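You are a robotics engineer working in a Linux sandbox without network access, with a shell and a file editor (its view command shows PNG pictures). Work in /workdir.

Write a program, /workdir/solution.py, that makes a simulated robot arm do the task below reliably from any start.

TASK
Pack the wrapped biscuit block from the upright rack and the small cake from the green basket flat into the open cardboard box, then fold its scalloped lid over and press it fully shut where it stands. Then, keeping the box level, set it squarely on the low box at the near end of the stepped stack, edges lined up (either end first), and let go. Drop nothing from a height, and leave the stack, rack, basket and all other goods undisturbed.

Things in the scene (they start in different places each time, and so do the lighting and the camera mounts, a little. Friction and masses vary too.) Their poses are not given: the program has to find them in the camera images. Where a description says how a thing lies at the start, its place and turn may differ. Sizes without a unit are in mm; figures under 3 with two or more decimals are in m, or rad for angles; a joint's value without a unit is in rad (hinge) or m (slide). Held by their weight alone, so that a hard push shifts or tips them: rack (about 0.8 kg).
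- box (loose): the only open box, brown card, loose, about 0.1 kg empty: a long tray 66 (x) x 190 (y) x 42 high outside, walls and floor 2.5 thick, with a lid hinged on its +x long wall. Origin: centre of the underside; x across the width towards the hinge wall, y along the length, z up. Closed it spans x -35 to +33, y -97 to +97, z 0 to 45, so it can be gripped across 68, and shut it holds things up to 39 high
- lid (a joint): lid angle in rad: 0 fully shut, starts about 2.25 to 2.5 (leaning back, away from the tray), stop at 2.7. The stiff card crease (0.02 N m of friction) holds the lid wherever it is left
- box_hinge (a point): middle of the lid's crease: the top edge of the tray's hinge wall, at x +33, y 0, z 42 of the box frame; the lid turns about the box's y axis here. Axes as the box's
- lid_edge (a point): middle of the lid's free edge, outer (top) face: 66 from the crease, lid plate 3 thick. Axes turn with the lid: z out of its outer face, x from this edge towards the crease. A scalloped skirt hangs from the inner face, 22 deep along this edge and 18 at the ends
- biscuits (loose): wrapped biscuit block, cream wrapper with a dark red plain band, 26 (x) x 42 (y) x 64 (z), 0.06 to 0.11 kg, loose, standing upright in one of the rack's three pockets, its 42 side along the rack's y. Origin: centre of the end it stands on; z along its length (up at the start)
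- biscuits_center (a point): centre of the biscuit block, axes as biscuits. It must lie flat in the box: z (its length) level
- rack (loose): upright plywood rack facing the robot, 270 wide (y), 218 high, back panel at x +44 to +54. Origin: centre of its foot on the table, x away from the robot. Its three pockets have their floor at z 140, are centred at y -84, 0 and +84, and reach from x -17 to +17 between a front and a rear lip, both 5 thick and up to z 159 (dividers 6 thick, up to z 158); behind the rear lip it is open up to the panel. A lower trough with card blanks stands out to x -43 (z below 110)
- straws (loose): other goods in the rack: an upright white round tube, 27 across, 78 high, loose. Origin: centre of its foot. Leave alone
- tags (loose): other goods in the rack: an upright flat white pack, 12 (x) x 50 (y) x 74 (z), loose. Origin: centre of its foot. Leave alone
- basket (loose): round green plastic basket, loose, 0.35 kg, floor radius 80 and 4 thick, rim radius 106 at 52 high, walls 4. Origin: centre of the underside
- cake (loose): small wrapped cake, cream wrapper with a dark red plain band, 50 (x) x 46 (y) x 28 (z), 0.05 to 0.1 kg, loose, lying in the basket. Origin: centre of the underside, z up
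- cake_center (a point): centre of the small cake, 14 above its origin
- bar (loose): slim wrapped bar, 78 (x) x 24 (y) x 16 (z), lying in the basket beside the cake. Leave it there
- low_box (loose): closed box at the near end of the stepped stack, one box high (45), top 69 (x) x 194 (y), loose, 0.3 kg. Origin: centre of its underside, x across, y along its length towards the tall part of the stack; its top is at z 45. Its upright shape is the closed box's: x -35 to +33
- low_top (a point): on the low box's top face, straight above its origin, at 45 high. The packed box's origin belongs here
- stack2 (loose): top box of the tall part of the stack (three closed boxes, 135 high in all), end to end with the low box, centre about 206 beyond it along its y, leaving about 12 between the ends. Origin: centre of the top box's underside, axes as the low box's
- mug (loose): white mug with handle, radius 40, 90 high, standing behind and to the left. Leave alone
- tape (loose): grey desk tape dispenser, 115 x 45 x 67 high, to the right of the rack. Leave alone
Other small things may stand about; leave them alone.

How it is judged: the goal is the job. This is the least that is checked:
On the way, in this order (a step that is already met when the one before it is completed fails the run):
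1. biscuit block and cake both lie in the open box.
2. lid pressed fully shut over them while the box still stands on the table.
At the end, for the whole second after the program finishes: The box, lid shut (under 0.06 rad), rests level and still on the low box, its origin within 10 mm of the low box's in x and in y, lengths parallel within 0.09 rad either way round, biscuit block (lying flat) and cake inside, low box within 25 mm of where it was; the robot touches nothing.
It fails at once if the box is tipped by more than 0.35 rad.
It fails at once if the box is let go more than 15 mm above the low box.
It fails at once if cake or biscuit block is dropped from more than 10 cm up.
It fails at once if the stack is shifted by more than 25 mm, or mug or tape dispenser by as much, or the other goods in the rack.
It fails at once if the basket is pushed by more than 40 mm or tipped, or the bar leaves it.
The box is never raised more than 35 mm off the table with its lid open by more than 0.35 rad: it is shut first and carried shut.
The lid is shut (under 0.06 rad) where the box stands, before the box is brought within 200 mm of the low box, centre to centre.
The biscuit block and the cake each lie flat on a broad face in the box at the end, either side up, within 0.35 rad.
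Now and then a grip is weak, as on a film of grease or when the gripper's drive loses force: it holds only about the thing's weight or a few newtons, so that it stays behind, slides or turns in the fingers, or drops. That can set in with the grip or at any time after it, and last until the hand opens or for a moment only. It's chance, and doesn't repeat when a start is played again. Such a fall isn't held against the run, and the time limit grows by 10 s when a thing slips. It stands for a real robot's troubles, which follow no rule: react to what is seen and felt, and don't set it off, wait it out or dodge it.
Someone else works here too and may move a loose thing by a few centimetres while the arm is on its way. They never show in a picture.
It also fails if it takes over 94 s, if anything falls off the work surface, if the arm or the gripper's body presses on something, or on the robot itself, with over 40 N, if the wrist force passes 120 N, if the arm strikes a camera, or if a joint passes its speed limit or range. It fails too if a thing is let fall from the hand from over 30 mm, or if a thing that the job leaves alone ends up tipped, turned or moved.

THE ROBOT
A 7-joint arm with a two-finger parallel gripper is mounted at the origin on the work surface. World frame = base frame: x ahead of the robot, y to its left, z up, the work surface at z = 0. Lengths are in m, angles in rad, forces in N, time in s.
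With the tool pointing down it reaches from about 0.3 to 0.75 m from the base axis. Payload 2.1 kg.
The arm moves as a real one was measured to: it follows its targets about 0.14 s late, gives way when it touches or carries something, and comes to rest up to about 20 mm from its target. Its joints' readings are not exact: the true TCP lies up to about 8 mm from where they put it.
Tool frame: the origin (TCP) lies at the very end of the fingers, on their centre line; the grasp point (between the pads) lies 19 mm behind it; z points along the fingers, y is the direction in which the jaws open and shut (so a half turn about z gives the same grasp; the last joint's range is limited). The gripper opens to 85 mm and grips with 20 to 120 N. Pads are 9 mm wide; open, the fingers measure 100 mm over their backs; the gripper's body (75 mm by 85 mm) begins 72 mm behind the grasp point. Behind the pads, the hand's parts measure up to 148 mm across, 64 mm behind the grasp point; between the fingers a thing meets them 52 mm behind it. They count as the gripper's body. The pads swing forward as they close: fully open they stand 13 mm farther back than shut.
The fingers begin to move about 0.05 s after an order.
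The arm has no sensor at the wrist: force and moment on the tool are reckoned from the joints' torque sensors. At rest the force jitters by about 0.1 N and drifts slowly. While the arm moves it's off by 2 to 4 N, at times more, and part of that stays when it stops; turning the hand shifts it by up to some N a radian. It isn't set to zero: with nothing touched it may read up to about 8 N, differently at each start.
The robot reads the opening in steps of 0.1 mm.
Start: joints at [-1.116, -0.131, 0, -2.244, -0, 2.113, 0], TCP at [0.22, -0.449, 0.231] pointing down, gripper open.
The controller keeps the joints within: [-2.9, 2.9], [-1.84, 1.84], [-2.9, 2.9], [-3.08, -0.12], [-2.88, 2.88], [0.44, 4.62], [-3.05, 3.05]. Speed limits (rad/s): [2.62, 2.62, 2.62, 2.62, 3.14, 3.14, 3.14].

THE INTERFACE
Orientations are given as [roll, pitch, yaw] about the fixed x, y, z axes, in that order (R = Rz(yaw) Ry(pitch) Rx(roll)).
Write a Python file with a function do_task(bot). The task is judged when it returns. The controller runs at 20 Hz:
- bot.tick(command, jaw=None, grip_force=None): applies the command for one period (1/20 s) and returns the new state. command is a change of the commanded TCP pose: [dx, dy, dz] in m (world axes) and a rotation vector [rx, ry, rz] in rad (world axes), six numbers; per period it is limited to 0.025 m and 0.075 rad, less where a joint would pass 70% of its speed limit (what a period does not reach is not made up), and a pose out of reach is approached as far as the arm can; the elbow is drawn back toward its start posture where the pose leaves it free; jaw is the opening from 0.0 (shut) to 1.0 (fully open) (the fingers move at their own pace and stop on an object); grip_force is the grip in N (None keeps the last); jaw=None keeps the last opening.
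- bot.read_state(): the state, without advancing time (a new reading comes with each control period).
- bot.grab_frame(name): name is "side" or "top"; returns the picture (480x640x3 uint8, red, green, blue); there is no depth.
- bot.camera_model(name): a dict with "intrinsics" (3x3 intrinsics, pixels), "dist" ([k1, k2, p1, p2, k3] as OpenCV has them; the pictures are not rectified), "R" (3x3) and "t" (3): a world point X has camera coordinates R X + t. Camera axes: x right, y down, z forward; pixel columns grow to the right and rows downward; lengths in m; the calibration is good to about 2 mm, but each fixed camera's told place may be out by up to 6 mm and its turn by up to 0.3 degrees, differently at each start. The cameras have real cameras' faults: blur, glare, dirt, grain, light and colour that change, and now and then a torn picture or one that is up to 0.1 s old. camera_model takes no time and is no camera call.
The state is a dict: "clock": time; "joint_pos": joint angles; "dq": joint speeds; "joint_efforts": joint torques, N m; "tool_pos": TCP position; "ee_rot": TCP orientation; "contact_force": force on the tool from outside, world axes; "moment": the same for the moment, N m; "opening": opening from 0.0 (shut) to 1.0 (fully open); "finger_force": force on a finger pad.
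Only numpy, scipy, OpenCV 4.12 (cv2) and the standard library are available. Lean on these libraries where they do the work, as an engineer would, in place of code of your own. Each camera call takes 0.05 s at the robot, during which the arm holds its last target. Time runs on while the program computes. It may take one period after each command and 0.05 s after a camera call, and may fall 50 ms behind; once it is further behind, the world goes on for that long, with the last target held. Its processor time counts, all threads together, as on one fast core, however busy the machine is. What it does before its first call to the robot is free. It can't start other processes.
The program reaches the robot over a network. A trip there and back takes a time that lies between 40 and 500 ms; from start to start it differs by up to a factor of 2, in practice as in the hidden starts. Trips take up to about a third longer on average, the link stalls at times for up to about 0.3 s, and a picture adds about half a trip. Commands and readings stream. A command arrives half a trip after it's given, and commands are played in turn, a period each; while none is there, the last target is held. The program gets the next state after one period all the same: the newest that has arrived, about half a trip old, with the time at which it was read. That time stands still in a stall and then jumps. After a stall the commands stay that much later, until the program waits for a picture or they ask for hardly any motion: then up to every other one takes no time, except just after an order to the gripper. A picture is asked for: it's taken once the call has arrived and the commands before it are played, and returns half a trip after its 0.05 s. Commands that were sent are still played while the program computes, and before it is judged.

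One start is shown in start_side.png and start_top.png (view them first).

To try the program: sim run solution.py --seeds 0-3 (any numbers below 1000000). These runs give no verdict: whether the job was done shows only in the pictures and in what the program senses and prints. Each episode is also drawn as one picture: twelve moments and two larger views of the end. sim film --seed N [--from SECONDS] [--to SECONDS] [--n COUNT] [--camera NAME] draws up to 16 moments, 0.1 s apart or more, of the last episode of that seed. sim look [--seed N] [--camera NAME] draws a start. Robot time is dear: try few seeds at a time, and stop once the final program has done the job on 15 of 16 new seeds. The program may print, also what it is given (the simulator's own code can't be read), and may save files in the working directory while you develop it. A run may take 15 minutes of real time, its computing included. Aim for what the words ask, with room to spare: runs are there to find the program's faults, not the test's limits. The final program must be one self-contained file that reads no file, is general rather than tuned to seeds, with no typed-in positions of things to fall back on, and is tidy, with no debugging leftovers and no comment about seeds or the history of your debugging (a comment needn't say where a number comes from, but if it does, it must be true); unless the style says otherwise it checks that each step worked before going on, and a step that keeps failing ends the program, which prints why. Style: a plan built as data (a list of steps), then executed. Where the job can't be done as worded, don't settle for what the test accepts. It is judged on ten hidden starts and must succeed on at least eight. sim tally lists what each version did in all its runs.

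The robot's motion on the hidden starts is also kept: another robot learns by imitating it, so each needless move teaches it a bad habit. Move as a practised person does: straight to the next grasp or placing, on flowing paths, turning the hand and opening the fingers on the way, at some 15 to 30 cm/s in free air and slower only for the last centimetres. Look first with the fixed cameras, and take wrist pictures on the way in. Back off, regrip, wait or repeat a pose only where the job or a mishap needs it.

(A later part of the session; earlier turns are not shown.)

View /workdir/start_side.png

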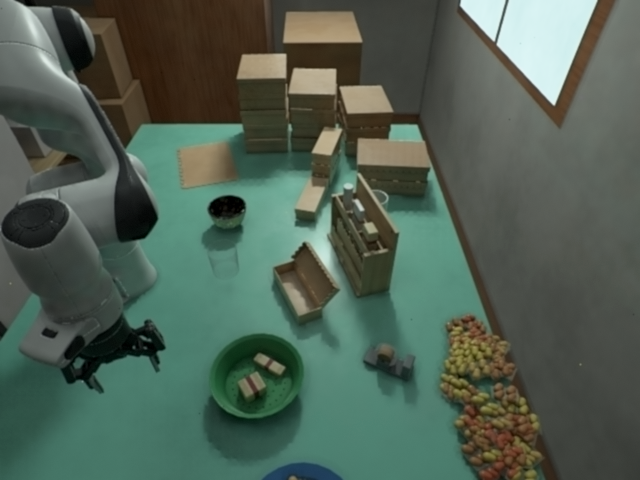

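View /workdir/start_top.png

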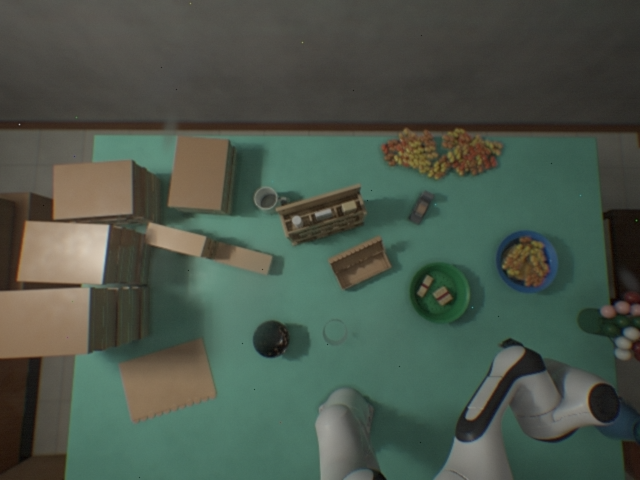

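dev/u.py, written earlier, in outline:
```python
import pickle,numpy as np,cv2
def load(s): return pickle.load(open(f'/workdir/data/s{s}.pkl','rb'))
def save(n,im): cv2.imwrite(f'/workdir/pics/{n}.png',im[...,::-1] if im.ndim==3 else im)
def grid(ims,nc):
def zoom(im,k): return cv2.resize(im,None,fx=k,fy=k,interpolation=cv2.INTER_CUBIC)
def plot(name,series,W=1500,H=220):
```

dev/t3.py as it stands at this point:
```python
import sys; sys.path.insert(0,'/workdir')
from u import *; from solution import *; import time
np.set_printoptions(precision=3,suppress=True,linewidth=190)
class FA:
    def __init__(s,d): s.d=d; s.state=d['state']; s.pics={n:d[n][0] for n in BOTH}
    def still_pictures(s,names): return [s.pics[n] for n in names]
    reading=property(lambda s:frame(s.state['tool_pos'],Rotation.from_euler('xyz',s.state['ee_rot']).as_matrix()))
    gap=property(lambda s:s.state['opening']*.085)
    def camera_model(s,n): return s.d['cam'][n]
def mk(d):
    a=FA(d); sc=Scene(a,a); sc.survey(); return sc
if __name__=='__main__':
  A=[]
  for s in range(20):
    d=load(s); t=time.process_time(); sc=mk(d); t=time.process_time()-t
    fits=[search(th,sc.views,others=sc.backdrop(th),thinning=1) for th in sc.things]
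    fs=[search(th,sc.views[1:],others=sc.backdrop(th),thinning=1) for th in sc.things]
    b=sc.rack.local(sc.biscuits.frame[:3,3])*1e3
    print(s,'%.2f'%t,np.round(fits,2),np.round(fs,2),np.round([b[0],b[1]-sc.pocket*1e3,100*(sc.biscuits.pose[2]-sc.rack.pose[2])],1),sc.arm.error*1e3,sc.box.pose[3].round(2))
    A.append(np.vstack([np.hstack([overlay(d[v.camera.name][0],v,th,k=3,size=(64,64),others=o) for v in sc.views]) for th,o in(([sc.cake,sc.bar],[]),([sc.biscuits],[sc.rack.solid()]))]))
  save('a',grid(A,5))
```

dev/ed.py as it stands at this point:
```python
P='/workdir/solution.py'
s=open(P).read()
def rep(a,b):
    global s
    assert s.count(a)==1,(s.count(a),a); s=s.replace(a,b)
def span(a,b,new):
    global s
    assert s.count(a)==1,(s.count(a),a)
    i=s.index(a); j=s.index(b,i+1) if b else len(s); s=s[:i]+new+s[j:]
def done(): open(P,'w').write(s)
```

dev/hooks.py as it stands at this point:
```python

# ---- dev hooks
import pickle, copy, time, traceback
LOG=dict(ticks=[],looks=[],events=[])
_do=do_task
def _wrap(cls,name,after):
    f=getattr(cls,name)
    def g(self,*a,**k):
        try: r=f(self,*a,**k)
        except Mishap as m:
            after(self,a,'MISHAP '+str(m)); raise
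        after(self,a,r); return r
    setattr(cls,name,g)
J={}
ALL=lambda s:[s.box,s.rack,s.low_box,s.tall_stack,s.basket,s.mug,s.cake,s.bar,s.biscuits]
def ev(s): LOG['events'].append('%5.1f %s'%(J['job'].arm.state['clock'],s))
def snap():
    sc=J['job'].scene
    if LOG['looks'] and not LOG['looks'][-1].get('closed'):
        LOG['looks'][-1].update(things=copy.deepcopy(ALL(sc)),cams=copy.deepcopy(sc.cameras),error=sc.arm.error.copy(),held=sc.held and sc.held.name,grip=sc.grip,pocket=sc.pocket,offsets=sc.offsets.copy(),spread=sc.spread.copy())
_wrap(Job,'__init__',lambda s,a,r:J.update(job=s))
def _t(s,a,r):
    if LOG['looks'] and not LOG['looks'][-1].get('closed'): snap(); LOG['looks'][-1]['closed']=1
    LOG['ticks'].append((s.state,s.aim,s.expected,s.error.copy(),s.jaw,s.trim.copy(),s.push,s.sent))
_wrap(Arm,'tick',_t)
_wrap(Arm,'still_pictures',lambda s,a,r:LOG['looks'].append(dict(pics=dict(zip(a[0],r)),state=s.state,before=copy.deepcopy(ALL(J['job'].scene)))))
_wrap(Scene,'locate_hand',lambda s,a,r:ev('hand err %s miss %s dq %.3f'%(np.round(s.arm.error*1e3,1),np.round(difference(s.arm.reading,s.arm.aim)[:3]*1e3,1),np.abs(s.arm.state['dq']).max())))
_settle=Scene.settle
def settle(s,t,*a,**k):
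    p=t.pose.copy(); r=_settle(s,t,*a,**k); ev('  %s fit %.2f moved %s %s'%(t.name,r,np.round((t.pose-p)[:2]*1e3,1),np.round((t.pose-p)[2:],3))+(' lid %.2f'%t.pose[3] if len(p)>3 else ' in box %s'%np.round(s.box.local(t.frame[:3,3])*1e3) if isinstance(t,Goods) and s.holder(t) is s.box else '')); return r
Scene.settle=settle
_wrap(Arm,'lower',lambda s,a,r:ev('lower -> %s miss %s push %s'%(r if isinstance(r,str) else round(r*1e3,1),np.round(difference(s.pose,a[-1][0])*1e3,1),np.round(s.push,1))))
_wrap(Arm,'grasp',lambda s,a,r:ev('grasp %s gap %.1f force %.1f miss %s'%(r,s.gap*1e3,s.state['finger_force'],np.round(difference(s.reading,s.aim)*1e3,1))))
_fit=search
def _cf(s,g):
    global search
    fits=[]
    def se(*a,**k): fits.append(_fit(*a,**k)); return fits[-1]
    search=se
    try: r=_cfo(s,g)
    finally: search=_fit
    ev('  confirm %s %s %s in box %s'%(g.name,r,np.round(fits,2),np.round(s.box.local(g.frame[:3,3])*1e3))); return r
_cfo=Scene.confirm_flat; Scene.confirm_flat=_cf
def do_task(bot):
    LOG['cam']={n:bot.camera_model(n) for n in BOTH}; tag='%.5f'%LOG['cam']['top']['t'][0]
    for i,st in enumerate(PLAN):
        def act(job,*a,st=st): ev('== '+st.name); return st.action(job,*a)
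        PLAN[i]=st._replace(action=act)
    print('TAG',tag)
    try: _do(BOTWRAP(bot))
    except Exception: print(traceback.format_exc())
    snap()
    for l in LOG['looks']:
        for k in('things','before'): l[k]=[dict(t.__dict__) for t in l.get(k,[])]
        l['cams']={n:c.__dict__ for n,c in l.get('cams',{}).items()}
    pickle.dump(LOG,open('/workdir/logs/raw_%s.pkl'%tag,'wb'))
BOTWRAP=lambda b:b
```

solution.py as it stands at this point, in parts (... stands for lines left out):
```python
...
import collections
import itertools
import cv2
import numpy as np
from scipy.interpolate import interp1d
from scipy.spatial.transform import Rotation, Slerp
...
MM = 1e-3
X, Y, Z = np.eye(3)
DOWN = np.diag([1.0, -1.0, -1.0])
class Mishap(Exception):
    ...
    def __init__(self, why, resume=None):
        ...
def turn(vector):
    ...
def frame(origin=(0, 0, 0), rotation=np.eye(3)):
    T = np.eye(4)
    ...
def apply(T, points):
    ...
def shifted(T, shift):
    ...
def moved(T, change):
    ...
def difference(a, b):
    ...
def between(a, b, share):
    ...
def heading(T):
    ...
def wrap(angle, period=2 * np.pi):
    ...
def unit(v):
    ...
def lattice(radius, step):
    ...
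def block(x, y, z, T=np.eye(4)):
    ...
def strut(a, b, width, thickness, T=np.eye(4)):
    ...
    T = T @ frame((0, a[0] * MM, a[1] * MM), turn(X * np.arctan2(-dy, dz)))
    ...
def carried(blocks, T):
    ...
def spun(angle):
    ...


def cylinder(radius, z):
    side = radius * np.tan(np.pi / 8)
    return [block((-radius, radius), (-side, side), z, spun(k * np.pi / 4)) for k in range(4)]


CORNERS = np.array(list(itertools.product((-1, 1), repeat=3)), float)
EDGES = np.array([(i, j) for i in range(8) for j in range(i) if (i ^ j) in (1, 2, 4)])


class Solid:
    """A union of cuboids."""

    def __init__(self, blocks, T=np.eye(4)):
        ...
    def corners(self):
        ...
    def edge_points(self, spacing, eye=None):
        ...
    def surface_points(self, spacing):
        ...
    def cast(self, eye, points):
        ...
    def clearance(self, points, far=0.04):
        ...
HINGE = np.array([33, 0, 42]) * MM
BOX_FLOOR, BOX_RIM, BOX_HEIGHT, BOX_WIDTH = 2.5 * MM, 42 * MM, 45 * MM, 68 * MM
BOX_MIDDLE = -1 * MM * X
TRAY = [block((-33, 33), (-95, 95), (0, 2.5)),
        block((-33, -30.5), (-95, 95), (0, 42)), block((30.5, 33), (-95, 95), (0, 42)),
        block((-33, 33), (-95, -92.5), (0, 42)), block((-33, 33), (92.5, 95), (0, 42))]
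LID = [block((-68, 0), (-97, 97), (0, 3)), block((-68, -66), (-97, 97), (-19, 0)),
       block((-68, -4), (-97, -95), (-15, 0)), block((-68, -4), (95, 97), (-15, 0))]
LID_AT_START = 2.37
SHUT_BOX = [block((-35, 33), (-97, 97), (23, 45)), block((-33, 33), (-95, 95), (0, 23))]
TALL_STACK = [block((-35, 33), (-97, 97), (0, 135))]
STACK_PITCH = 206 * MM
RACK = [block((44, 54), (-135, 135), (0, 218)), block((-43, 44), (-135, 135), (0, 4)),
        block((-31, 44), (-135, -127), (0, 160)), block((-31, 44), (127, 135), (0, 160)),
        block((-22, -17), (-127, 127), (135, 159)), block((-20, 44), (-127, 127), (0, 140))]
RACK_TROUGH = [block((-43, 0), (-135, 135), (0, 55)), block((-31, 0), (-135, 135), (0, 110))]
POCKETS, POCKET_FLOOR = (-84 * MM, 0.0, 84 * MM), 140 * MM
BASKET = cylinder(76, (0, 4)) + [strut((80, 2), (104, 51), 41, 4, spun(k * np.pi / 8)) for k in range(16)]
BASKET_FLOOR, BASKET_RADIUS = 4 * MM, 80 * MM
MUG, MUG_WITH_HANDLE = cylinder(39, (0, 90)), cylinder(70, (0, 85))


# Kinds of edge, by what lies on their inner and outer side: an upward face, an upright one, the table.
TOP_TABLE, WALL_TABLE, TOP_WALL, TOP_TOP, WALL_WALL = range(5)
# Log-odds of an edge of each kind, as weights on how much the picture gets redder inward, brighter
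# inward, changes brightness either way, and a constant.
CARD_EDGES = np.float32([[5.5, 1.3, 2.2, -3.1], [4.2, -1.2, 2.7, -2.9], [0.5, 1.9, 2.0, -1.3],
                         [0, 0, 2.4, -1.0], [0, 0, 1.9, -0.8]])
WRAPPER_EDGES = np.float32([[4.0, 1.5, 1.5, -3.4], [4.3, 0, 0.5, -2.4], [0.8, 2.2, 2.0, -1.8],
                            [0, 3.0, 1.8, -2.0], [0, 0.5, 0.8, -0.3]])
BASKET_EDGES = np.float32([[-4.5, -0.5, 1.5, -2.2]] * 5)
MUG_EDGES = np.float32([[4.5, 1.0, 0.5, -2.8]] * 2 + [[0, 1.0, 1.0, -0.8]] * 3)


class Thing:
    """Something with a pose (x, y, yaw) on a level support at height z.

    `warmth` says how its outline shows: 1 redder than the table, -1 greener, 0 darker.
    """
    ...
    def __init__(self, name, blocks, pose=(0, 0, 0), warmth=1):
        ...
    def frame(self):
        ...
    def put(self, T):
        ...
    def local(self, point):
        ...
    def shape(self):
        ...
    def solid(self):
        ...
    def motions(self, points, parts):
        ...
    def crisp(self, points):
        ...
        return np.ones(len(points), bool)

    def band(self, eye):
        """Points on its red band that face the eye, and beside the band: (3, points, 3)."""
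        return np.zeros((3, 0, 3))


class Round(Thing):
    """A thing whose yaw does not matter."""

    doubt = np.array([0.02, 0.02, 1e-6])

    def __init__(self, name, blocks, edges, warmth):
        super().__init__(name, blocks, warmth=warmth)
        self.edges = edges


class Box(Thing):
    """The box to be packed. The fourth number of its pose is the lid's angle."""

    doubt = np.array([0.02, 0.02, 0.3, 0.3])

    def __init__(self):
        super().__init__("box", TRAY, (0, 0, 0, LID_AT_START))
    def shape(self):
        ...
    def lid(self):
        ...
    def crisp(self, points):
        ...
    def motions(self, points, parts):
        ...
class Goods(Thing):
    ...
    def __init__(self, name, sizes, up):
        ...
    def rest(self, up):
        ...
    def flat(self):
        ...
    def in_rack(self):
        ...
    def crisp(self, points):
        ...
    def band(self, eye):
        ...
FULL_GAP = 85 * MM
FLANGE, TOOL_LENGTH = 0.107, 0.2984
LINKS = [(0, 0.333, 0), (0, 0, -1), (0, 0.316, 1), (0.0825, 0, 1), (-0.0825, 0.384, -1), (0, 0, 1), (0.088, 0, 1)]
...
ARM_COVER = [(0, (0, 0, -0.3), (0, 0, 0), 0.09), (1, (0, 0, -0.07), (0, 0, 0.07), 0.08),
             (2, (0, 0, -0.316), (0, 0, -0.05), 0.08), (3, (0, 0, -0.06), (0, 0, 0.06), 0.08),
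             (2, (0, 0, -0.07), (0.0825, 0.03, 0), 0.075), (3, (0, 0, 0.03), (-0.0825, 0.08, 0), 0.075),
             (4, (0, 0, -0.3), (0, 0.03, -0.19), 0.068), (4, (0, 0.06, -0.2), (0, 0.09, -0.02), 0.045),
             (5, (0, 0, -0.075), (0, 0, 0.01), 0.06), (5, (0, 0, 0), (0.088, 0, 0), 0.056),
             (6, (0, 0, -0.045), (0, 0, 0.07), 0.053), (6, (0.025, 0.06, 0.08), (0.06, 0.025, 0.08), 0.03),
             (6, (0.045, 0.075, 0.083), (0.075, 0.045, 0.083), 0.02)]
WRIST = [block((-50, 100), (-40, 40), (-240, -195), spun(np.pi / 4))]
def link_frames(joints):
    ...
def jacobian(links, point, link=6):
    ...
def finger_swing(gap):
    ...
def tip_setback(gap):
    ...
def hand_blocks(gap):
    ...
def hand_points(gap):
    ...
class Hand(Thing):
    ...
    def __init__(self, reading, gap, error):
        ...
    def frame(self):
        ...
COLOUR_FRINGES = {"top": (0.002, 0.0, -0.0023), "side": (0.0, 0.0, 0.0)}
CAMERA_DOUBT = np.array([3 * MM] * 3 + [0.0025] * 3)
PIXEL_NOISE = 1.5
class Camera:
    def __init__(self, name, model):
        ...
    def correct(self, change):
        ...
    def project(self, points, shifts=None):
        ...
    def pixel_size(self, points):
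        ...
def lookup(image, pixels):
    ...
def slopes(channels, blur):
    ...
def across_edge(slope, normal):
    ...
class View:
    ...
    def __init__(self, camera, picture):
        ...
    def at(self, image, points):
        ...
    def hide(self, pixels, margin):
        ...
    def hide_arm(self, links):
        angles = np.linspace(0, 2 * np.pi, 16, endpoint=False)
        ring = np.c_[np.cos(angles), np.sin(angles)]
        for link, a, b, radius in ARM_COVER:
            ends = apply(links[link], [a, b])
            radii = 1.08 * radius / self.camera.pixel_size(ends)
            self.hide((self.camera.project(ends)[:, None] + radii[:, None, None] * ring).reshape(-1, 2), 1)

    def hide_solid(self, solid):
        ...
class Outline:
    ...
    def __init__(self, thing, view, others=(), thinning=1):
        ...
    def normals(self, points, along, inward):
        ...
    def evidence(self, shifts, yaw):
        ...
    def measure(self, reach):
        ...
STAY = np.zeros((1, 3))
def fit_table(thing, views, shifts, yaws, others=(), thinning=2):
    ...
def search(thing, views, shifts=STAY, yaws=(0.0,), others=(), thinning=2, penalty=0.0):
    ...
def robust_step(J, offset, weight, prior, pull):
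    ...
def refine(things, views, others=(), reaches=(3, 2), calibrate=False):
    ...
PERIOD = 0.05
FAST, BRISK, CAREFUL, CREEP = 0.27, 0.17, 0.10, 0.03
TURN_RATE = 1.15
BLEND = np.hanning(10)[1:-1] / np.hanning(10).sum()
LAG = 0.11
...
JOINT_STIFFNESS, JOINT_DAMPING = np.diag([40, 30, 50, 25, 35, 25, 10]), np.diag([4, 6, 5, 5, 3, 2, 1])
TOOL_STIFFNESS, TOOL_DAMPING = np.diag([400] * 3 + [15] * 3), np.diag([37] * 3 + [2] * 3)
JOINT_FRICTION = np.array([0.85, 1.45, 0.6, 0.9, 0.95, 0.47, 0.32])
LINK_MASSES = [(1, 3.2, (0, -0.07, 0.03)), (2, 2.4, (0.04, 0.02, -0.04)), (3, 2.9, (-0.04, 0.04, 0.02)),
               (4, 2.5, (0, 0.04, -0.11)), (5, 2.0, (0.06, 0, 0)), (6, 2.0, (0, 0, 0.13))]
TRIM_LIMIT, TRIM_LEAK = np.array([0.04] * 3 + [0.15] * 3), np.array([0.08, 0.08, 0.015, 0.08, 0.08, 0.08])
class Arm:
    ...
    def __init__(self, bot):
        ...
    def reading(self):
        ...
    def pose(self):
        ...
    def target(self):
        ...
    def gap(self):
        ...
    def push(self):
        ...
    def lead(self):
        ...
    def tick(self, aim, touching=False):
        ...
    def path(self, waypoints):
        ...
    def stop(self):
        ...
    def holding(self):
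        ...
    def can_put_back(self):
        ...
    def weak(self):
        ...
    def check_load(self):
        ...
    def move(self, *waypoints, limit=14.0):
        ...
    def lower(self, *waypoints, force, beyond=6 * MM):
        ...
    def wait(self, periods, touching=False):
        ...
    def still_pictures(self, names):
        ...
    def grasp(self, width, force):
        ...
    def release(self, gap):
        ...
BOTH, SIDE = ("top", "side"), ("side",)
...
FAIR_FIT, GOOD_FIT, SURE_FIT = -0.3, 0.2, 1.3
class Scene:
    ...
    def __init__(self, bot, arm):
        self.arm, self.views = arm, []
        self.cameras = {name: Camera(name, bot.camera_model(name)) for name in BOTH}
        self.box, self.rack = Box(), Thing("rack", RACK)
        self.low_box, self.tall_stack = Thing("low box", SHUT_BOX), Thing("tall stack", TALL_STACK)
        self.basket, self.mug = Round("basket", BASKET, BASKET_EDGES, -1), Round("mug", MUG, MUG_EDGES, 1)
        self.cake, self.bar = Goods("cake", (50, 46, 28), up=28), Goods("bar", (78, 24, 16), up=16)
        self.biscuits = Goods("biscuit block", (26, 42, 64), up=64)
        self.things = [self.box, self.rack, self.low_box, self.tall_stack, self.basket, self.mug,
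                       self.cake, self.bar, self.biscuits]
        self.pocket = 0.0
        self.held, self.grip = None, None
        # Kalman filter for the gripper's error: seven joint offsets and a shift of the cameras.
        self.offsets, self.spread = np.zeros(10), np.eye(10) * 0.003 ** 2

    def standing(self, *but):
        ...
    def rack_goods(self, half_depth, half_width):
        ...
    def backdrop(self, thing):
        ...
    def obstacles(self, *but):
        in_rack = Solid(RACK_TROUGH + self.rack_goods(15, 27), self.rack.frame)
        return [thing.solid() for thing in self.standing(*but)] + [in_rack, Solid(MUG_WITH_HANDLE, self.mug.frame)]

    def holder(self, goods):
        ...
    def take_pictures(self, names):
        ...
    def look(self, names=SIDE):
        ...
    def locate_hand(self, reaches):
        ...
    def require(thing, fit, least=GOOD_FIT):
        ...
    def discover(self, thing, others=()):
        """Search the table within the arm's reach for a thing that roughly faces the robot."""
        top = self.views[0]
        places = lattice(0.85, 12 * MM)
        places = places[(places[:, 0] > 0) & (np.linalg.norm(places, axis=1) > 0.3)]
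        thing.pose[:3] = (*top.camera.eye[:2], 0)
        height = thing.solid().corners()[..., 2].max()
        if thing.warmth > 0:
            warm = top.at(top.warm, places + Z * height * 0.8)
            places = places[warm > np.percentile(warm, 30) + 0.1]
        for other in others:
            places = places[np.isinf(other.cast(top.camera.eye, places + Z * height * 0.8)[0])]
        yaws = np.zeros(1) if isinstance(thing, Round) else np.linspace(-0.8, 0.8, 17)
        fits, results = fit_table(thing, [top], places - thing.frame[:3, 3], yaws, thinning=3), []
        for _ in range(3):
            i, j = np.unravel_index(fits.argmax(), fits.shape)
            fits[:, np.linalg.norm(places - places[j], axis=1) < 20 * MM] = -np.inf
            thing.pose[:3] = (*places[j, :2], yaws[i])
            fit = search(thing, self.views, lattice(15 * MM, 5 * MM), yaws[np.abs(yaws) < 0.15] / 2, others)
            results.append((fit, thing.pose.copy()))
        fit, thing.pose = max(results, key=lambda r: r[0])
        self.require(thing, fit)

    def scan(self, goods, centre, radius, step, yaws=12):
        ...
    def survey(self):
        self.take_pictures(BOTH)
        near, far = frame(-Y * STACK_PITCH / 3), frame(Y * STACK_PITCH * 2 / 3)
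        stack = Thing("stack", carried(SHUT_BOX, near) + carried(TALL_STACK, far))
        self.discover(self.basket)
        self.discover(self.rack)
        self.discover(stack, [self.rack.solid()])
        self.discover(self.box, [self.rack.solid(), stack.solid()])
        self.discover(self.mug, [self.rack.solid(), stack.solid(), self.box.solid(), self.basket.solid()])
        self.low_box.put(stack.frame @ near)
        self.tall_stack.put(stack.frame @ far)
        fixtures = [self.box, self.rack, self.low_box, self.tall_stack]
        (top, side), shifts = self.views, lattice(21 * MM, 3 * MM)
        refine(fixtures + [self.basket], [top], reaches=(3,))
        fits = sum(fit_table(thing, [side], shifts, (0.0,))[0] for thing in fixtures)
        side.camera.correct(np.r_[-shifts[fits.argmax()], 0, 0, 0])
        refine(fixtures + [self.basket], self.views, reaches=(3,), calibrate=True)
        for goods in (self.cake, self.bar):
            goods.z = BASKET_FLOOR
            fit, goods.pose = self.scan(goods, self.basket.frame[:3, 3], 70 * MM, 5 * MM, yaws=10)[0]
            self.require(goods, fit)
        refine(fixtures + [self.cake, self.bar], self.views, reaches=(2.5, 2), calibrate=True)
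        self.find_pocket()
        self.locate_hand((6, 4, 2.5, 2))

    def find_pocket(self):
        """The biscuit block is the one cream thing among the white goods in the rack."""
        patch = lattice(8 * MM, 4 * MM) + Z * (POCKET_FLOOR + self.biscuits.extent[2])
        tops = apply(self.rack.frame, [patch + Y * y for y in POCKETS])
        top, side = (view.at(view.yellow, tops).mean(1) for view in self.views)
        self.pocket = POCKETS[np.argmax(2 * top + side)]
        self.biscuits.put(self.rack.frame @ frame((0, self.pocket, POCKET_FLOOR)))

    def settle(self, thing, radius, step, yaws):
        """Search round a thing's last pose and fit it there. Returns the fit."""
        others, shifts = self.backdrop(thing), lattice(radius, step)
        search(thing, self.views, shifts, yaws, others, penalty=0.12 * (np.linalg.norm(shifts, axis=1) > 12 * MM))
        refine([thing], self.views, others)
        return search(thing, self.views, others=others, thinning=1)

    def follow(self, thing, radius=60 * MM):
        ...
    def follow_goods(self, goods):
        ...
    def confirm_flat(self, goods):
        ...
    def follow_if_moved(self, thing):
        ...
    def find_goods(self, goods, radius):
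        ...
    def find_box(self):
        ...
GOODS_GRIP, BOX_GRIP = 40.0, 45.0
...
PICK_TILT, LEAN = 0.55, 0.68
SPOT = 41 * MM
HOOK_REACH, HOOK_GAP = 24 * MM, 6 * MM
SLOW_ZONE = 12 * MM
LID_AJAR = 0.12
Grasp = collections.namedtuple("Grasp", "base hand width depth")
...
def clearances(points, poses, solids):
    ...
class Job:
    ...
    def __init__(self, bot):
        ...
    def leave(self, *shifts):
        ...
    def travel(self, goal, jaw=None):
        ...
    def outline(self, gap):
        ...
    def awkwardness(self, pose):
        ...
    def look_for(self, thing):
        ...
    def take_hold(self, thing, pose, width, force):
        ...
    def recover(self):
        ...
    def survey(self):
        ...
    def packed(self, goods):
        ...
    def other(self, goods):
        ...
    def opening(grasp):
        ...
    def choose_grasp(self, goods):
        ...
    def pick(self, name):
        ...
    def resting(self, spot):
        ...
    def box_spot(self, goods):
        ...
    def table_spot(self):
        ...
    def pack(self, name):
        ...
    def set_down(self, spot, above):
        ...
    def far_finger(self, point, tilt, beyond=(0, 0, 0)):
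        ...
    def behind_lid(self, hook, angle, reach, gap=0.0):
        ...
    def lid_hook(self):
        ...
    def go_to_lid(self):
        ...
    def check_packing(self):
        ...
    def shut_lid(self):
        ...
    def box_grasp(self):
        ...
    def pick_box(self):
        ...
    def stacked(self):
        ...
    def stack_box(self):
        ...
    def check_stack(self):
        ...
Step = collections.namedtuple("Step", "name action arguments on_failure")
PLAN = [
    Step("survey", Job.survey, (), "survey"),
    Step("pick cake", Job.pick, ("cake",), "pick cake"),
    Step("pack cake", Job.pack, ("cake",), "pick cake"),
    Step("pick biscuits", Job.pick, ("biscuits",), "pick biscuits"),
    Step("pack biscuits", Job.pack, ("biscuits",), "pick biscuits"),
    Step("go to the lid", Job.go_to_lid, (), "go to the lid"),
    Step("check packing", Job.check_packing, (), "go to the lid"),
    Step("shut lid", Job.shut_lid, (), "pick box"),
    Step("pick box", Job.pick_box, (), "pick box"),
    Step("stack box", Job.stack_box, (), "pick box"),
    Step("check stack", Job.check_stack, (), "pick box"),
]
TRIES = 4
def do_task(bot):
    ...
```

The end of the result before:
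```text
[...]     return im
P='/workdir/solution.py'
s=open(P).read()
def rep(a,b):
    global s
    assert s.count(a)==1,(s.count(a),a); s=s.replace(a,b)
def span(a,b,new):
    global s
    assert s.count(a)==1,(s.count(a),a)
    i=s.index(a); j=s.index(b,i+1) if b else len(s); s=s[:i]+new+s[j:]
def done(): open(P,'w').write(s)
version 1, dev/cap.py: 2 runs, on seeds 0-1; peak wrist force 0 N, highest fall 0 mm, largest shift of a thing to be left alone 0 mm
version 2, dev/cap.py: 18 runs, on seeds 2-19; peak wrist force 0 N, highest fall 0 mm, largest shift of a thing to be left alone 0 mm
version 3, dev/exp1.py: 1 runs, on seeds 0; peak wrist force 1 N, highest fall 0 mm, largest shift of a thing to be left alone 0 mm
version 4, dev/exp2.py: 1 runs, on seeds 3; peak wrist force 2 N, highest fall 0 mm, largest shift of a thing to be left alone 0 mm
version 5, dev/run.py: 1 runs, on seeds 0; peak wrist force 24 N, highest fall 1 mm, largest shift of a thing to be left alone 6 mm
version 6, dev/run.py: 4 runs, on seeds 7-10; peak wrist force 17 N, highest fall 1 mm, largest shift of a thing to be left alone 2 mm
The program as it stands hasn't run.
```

```bash
cd /workdir && sed -n 1400,1450p solution.py
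```

View /workdir/start_top.png

View /workdir/start_side.png

```bash
cd /workdir/dev && export OMP_NUM_THREADS=1 OPENBLAS_NUM_THREADS=1 && python3 -c "
from u import *
A=[load(s)['top'][0][::1,::1] for s in range(20)]
save('a',grid([cv2.resize(a,(400,300),interpolation=cv2.INTER_AREA) for a in A],5))"
```

View /workdir/pics/a.png

```text
        if max(abs(across), abs(along)) > 6.5 * MM or abs(askew) > 0.06 or box.pose[3] >= LID_AJAR:
            raise Mishap(report)
        print("done:", report)


# ------------------------------------------------------------------ the plan

Step = collections.namedtuple("Step", "name action arguments on_failure")
PLAN = [
    Step("survey", Job.survey, (), "survey"),
    Step("pick cake", Job.pick, ("cake",), "pick cake"),
    Step("pack cake", Job.pack, ("cake",), "pick cake"),
    Step("pick biscuits", Job.pick, ("biscuits",), "pick biscuits"),
    Step("pack biscuits", Job.pack, ("biscuits",), "pick biscuits"),
    Step("go to the lid", Job.go_to_lid, (), "go to the lid"),
    Step("check packing", Job.check_packing, (), "go to the lid"),
    Step("shut lid", Job.shut_lid, (), "pick box"),
    Step("pick box", Job.pick_box, (), "pick box"),
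    Step("stack box", Job.stack_box, (), "pick box"),
    Step("check stack", Job.check_stack, (), "pick box"),
]
TRIES = 4


def do_task(bot):
    """Work through PLAN. A failed step is tried again while the hand still holds its load, and
    otherwise the plan goes on from the step that the mishap or the failed step names."""
    job, failures, index = Job(bot), collections.Counter(), 0
    names = [step.name for step in PLAN]
    while index < len(PLAN):
        step = PLAN[index]
        try:
            step.action(job, *step.arguments)
            index += 1
        except Mishap as mishap:
            failures[step.name] += 1
            print(f"{job.arm.state['clock']:.1f} s, {step.name}: {mishap}")
            if failures[step.name] == TRIES:
                print(f"giving up: '{step.name}' failed {TRIES} times")
                return
            job.recover()
            if not job.scene.held:
                index = names.index(mishap.resume or step.on_failure)
```

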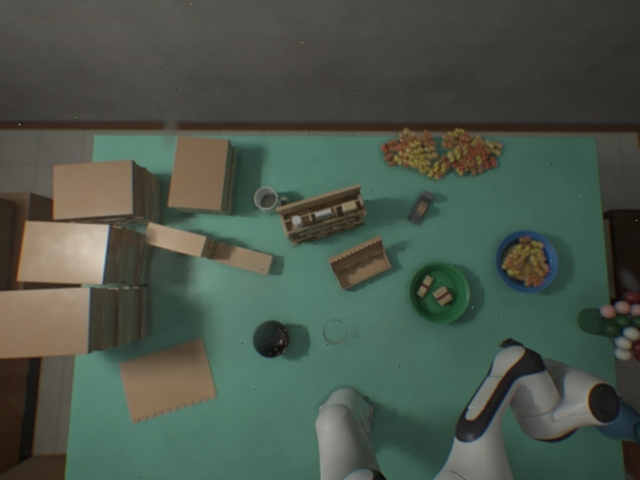

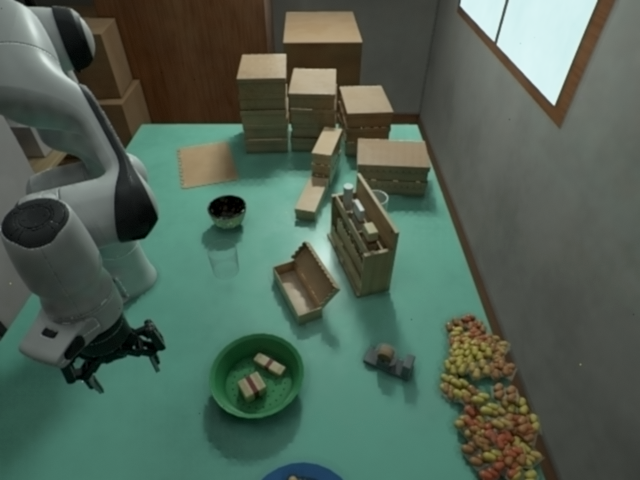

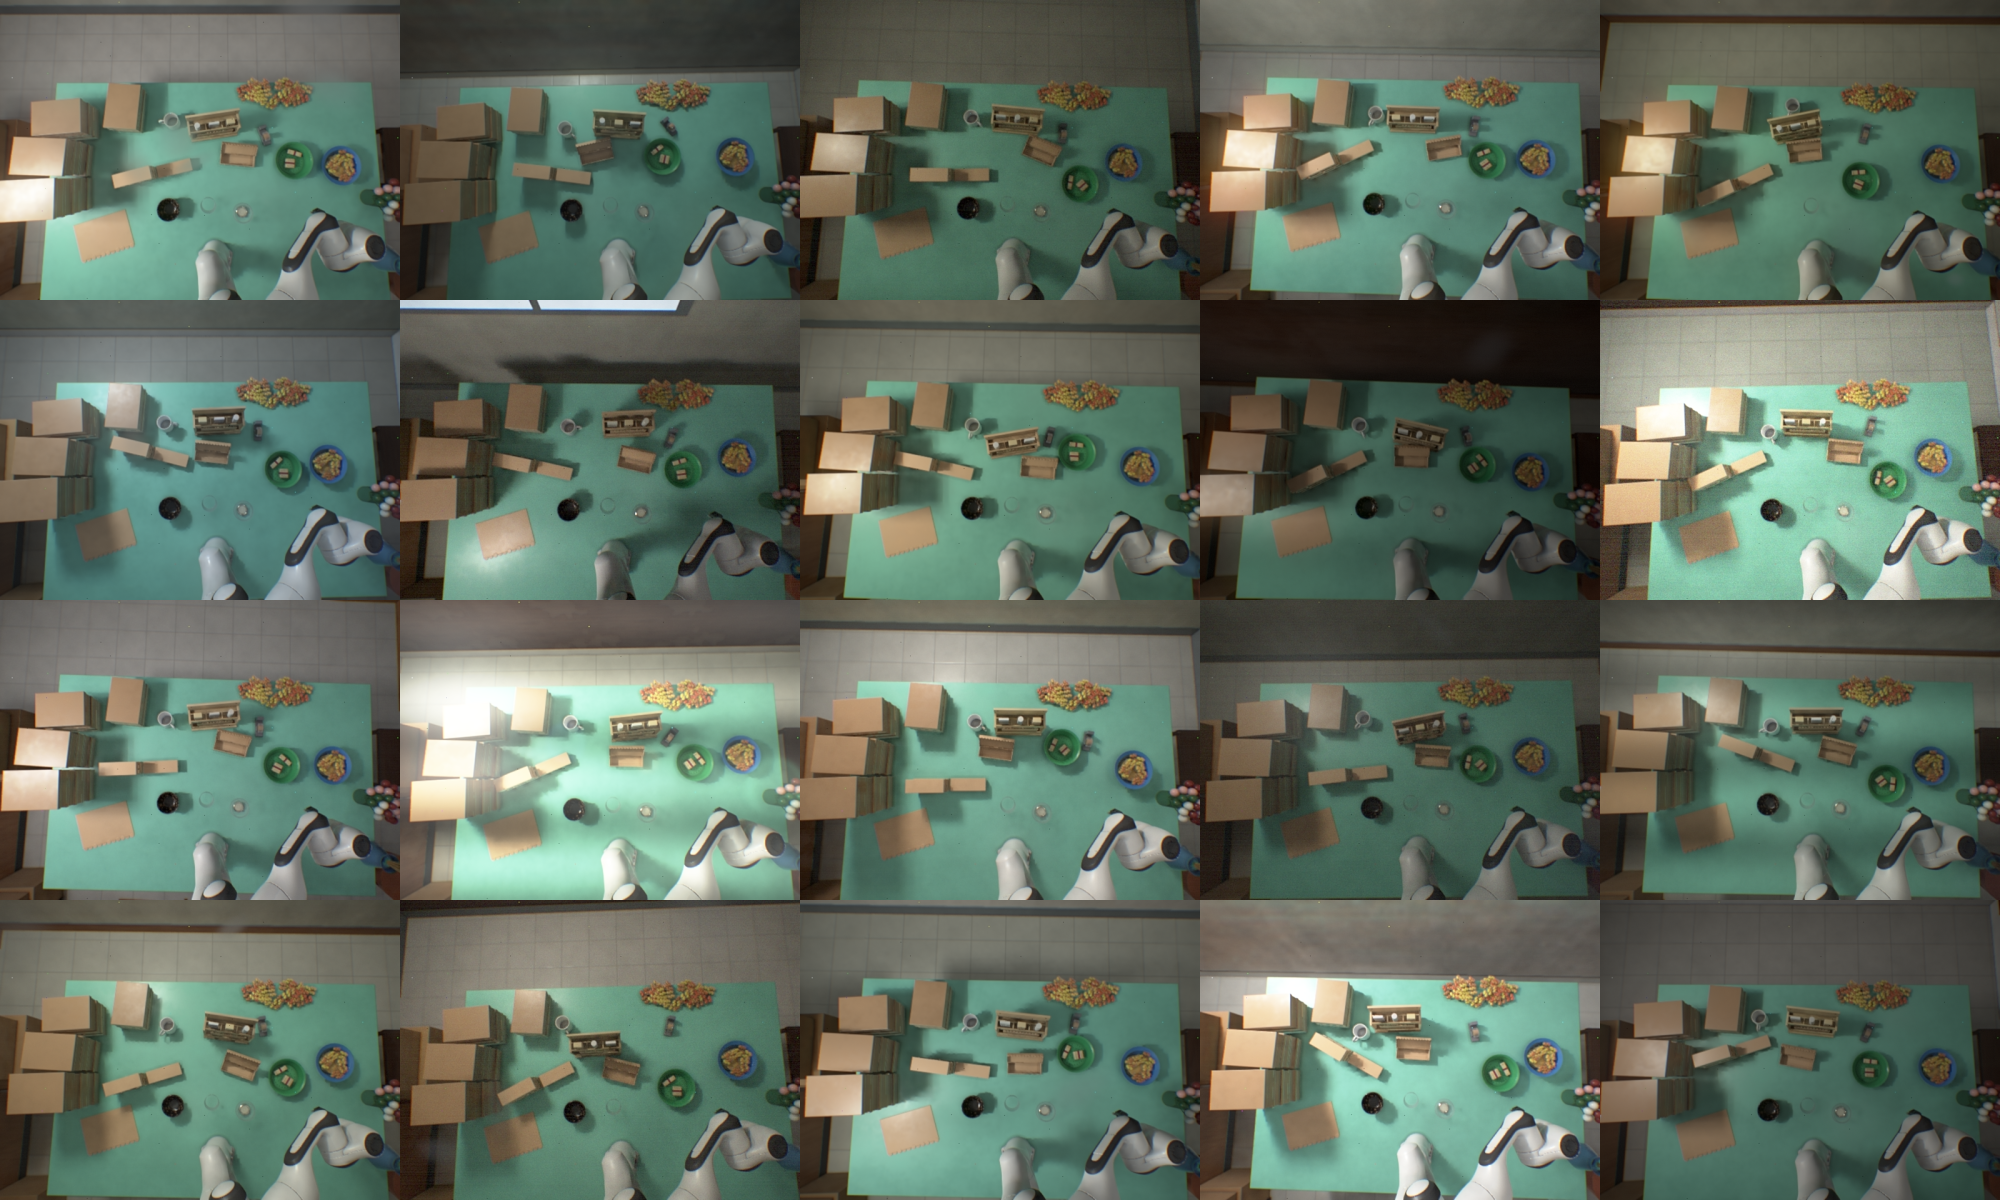

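```bash
cd /workdir/dev && export OMP_NUM_THREADS=1 OPENBLAS_NUM_THREADS=1 && cat > t9.py <<'E'
from t3 import *
import solution as S
_d=Scene.discover
Scene.discover=lambda s,t,o=(): None if t is s.mug else _d(s,t,o)
A=[]
for s in range(20):
    d=load(s); sc=mk(d); top=sc.views[0]
    t=time.process_time()
    places=lattice(0.9,4*MM); places=places[(places[:,0]>0)&(np.linalg.norm(places,axis=1)>0.3)]+Z*.09
    # candidates: neutral inside
    ang=np.linspace(0,2*np.pi,12,endpoint=False); ring=np.c_[np.cos(ang),np.sin(ang),0*ang]
    w=top.at(top.warm,places.reshape(-1,1,3)[:32000].reshape(-1,1,3))[:,0] if 0 else lookup(top.warm,top.camera.project(places)[:len(places)//100*100].reshape(-1,100,2)).ravel()
    places=places[:len(w)][w>np.percentile(w,30)+0.1]
    px=[top.camera.project(ring*r*MM,places) if 0 else top.camera.project(ring*r*MM+places[0],places-places[0]) for r in (27,37.5,49)]
    b=[lookup(top.bright,p) for p in px]; wm=[lookup(top.warm,p) for p in px]
    score=(np.tanh(6*(b[1]-b[0]))+np.tanh(6*(wm[1]-wm[2]))).mean(1)
    j=score.argmax(); far=np.linalg.norm(places-places[j],axis=1)>.03; k=np.where(far,score,-9).argmax()
    print(s,len(places),'%.3f'%(time.process_time()-t),places[j],score[j].round(2),places[k],score[k].round(2))
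    im=d['top'][0].copy(); cv2.circle(im,tuple(top.camera.project(places[j]).astype(int).tolist()),2,(255,0,0),-1); A.append(im[100:300,160:440])
save('a',grid(A,5))
E
python3 t9.py
```

```text
0 29687 0.122 [0.732 0.24  0.09 ] 1.53 [ 0.52 -0.06  0.09] 1.08
1 25802 0.109 [0.696 0.288 0.09 ] 1.75 [ 0.664 -0.308  0.09 ] 1.12
2 26060 0.111 [0.752 0.256 0.09 ] 1.72 [ 0.568 -0.076  0.09 ] 1.11
3 28803 0.096 [0.752 0.256 0.09 ] 1.69 [ 0.564 -0.064  0.09 ] 1.13
4 27893 0.089 [0.828 0.152 0.09 ] 1.71 [0.376 0.444 0.09 ] 1.1
5 28223 0.093 [0.716 0.284 0.09 ] 1.63 [0.568 0.08  0.09 ] 1.06
6 26017 0.078 [0.7   0.264 0.09 ] 1.7 [0.216 0.24  0.09 ] 1.32
7 27146 0.117 [0.692 0.268 0.09 ] 1.71 [ 0.452 -0.036  0.09 ] 1.05
8 26625 0.092 [0.696 0.304 0.09 ] 1.72 [0.504 0.072 0.09 ] 1.13
9 27054 0.089 [0.68  0.264 0.09 ] 1.64 [0.232 0.276 0.09 ] 1.05
10 25440 0.068 [0.712 0.284 0.09 ] 1.71 [0.216 0.244 0.09 ] 1.13
11 29114 0.097 [0.724 0.272 0.09 ] 1.45 [0.508 0.02  0.09 ] 0.98
12 24731 0.077 [0.72  0.228 0.09 ] 1.76 [0.372 0.364 0.09 ] 1.0
13 27758 0.075 [0.744 0.304 0.09 ] 1.5 [ 0.724 -0.06   0.09 ] 1.06
14 26967 0.077 [0.672 0.252 0.09 ] 1.73 [0.512 0.308 0.09 ] 1.06
15 26428 0.108 [0.692 0.3   0.09 ] 1.71 [ 0.468 -0.176  0.09 ] 1.06
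16 26564 0.064 [0.74  0.312 0.09 ] 1.68 [0.632 0.18  0.09 ] 1.04
17 27268 0.099 [0.708 0.276 0.09 ] 1.69 [0.212 0.24  0.09 ] 1.13
18 25891 0.090 [0.644 0.336 0.09 ] 1.61 [0.504 0.392 0.09 ] 1.01
19 28095 0.090 [0.76  0.316 0.09 ] 1.65 [ 0.888 -0.164  0.09 ] 1.05
```

```bash
cd /workdir/dev && export OMP_NUM_THREADS=1 OPENBLAS_NUM_THREADS=1 && cat > e.py <<'E'
from ed import *
rep('''MUG, MUG_WITH_HANDLE = cylinder(39, (0, 90)), cylinder(70, (0, 85))

''','''MUG, MUG_HEIGHT = cylinder(70, (0, 90)), 90 * MM  # with room for its handle to point any way
''')
rep('''MUG_EDGES = np.float32([[4.5, 1.0, 0.5, -2.8]] * 2 + [[0, 1.0, 1.0, -0.8]] * 3)
''','')
span('class Round(Thing):','class Box(Thing):','''class Basket(Thing):
    """Being round, it has no yaw to be found."""

    edges, doubt = BASKET_EDGES, np.array([0.02, 0.02, 1e-6])

    def __init__(self):
        super().__init__("basket", BASKET, warmth=-1)


''')
rep('''Round("basket", BASKET, BASKET_EDGES, -1), Round("mug", MUG, MUG_EDGES, 1)''','''Basket(), Thing("mug", MUG)''')
rep('''self.basket, self.mug,
                       self.cake, self.bar, self.biscuits]''','''self.basket,
                       self.cake, self.bar, self.biscuits]''')
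rep('''[in_rack, Solid(MUG_WITH_HANDLE, self.mug.frame)]''','''[in_rack, self.mug.solid()]''')
rep('''isinstance(thing, Round)''','''thing is self.basket''')
rep('''        self.discover(self.mug, [self.rack.solid(), stack.solid(), self.box.solid(), self.basket.solid()])
''','')
rep('''        self.find_pocket()
''','''        self.find_pocket()
        self.find_mug()
''')
rep('''    def settle(self, thing''','''    def find_mug(self):
        """From above, its rim is a ring brighter than its inside and less green than the table."""
        top, places = self.views[0], lattice(0.9, 6 * MM)
        places = places[(places[:, 0] > self.box.pose[0]) & (places[:, 1] > 0)]
        inside, rim, outside = (top.camera.project(CIRCLE * radius * MM + Z * MUG_HEIGHT, places) for radius in (27, 38, 49))
        contrasts = lookup(top.bright, rim) - lookup(top.bright, inside), lookup(top.warm, rim) - lookup(top.warm, outside)
        self.mug.pose[:2] = places[np.tanh(6 * np.array(contrasts)).sum((0, 2)).argmax(), :2]

    def settle(self, thing''')
rep('''        angles = np.linspace(0, 2 * np.pi, 16, endpoint=False)
        ring = np.c_[np.cos(angles), np.sin(angles)]
''','')
rep('radii[:, None, None] * ring)','radii[:, None, None] * CIRCLE[:, :2])')
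rep('''CORNERS = np.array''','''CIRCLE = np.array([turn(Z * k * np.pi / 8) @ X for k in range(16)])
CORNERS = np.array''')
done()
E
python3 e.py; sed -i 's/s.basket,s.mug,s.cake/s.basket,s.cake/' hooks.py; python3 - <<'E'
from t3 import *
for s in range(20):
    t=time.process_time(); sc=mk(load(s)); print(s,sc.mug.pose[:2],'%.2f'%(time.process_time()-t), sc.box.pose, sc.low_box.pose)
E
```

```text
0 [0.732 0.24 ] 1.99 [ 0.517 -0.126 -0.096  2.434] [0.471 0.228 0.227]
1 [0.696 0.288] 1.90 [0.544 0.114 0.203 2.274] [ 0.428  0.246 -0.147]
2 [0.75  0.252] 1.78 [ 0.551 -0.137 -0.377  2.375] [0.432 0.245 0.03 ]
3 [0.75  0.258] 1.50 [ 0.542 -0.137  0.203  2.306] [0.536 0.37  0.445]
4 [0.828 0.156] 1.44 [0.545 0.075 0.13  2.396] [0.425 0.358 0.446]
5 [0.714 0.282] 1.66 [ 0.524  0.023 -0.118  2.288] [ 0.525  0.252 -0.267]
6 [0.696 0.264] 1.53 [ 0.495 -0.109 -0.212  2.466] [ 0.457  0.341 -0.21 ]
7 [0.696 0.27 ] 1.38 [ 0.448 -0.101 -0.054  2.317] [ 0.443  0.36  -0.191]
8 [0.696 0.306] 1.33 [ 0.502  0.011 -0.014  2.435] [0.486 0.364 0.472]
9 [0.678 0.264] 1.43 [ 0.534 -0.156 -0.12   2.443] [0.513 0.39  0.394]
10 [0.708 0.282] 1.41 [ 0.563 -0.09  -0.207  2.355] [0.443 0.309 0.069]
11 [0.726 0.276] 1.47 [ 0.51  -0.04  -0.017  2.283] [0.494 0.382 0.39 ]
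12 [0.72  0.228] 1.42 [ 0.55   0.113 -0.128  2.341] [0.373 0.264 0.007]
13 [0.744 0.3  ] 1.44 [ 0.503 -0.081 -0.08   2.303] [0.436 0.271 0.089]
14 [0.672 0.252] 1.32 [ 0.519 -0.114 -0.224  2.417] [ 0.484  0.215 -0.321]
15 [0.696 0.3  ] 1.46 [ 0.446 -0.107 -0.322  2.409] [0.423 0.316 0.308]
16 [0.738 0.312] 1.42 [ 0.435 -0.    -0.254  2.431] [0.453 0.356 0.439]
17 [0.708 0.276] 1.40 [ 0.456 -0.027  0.009  2.302] [ 0.439  0.266 -0.109]
18 [0.642 0.336] 1.32 [ 0.526  0.037 -0.028  2.526] [ 0.456  0.307 -0.477]
19 [0.756 0.312] 1.39 [ 0.512  0.104 -0.193  2.317] [0.606 0.355 0.321]
```

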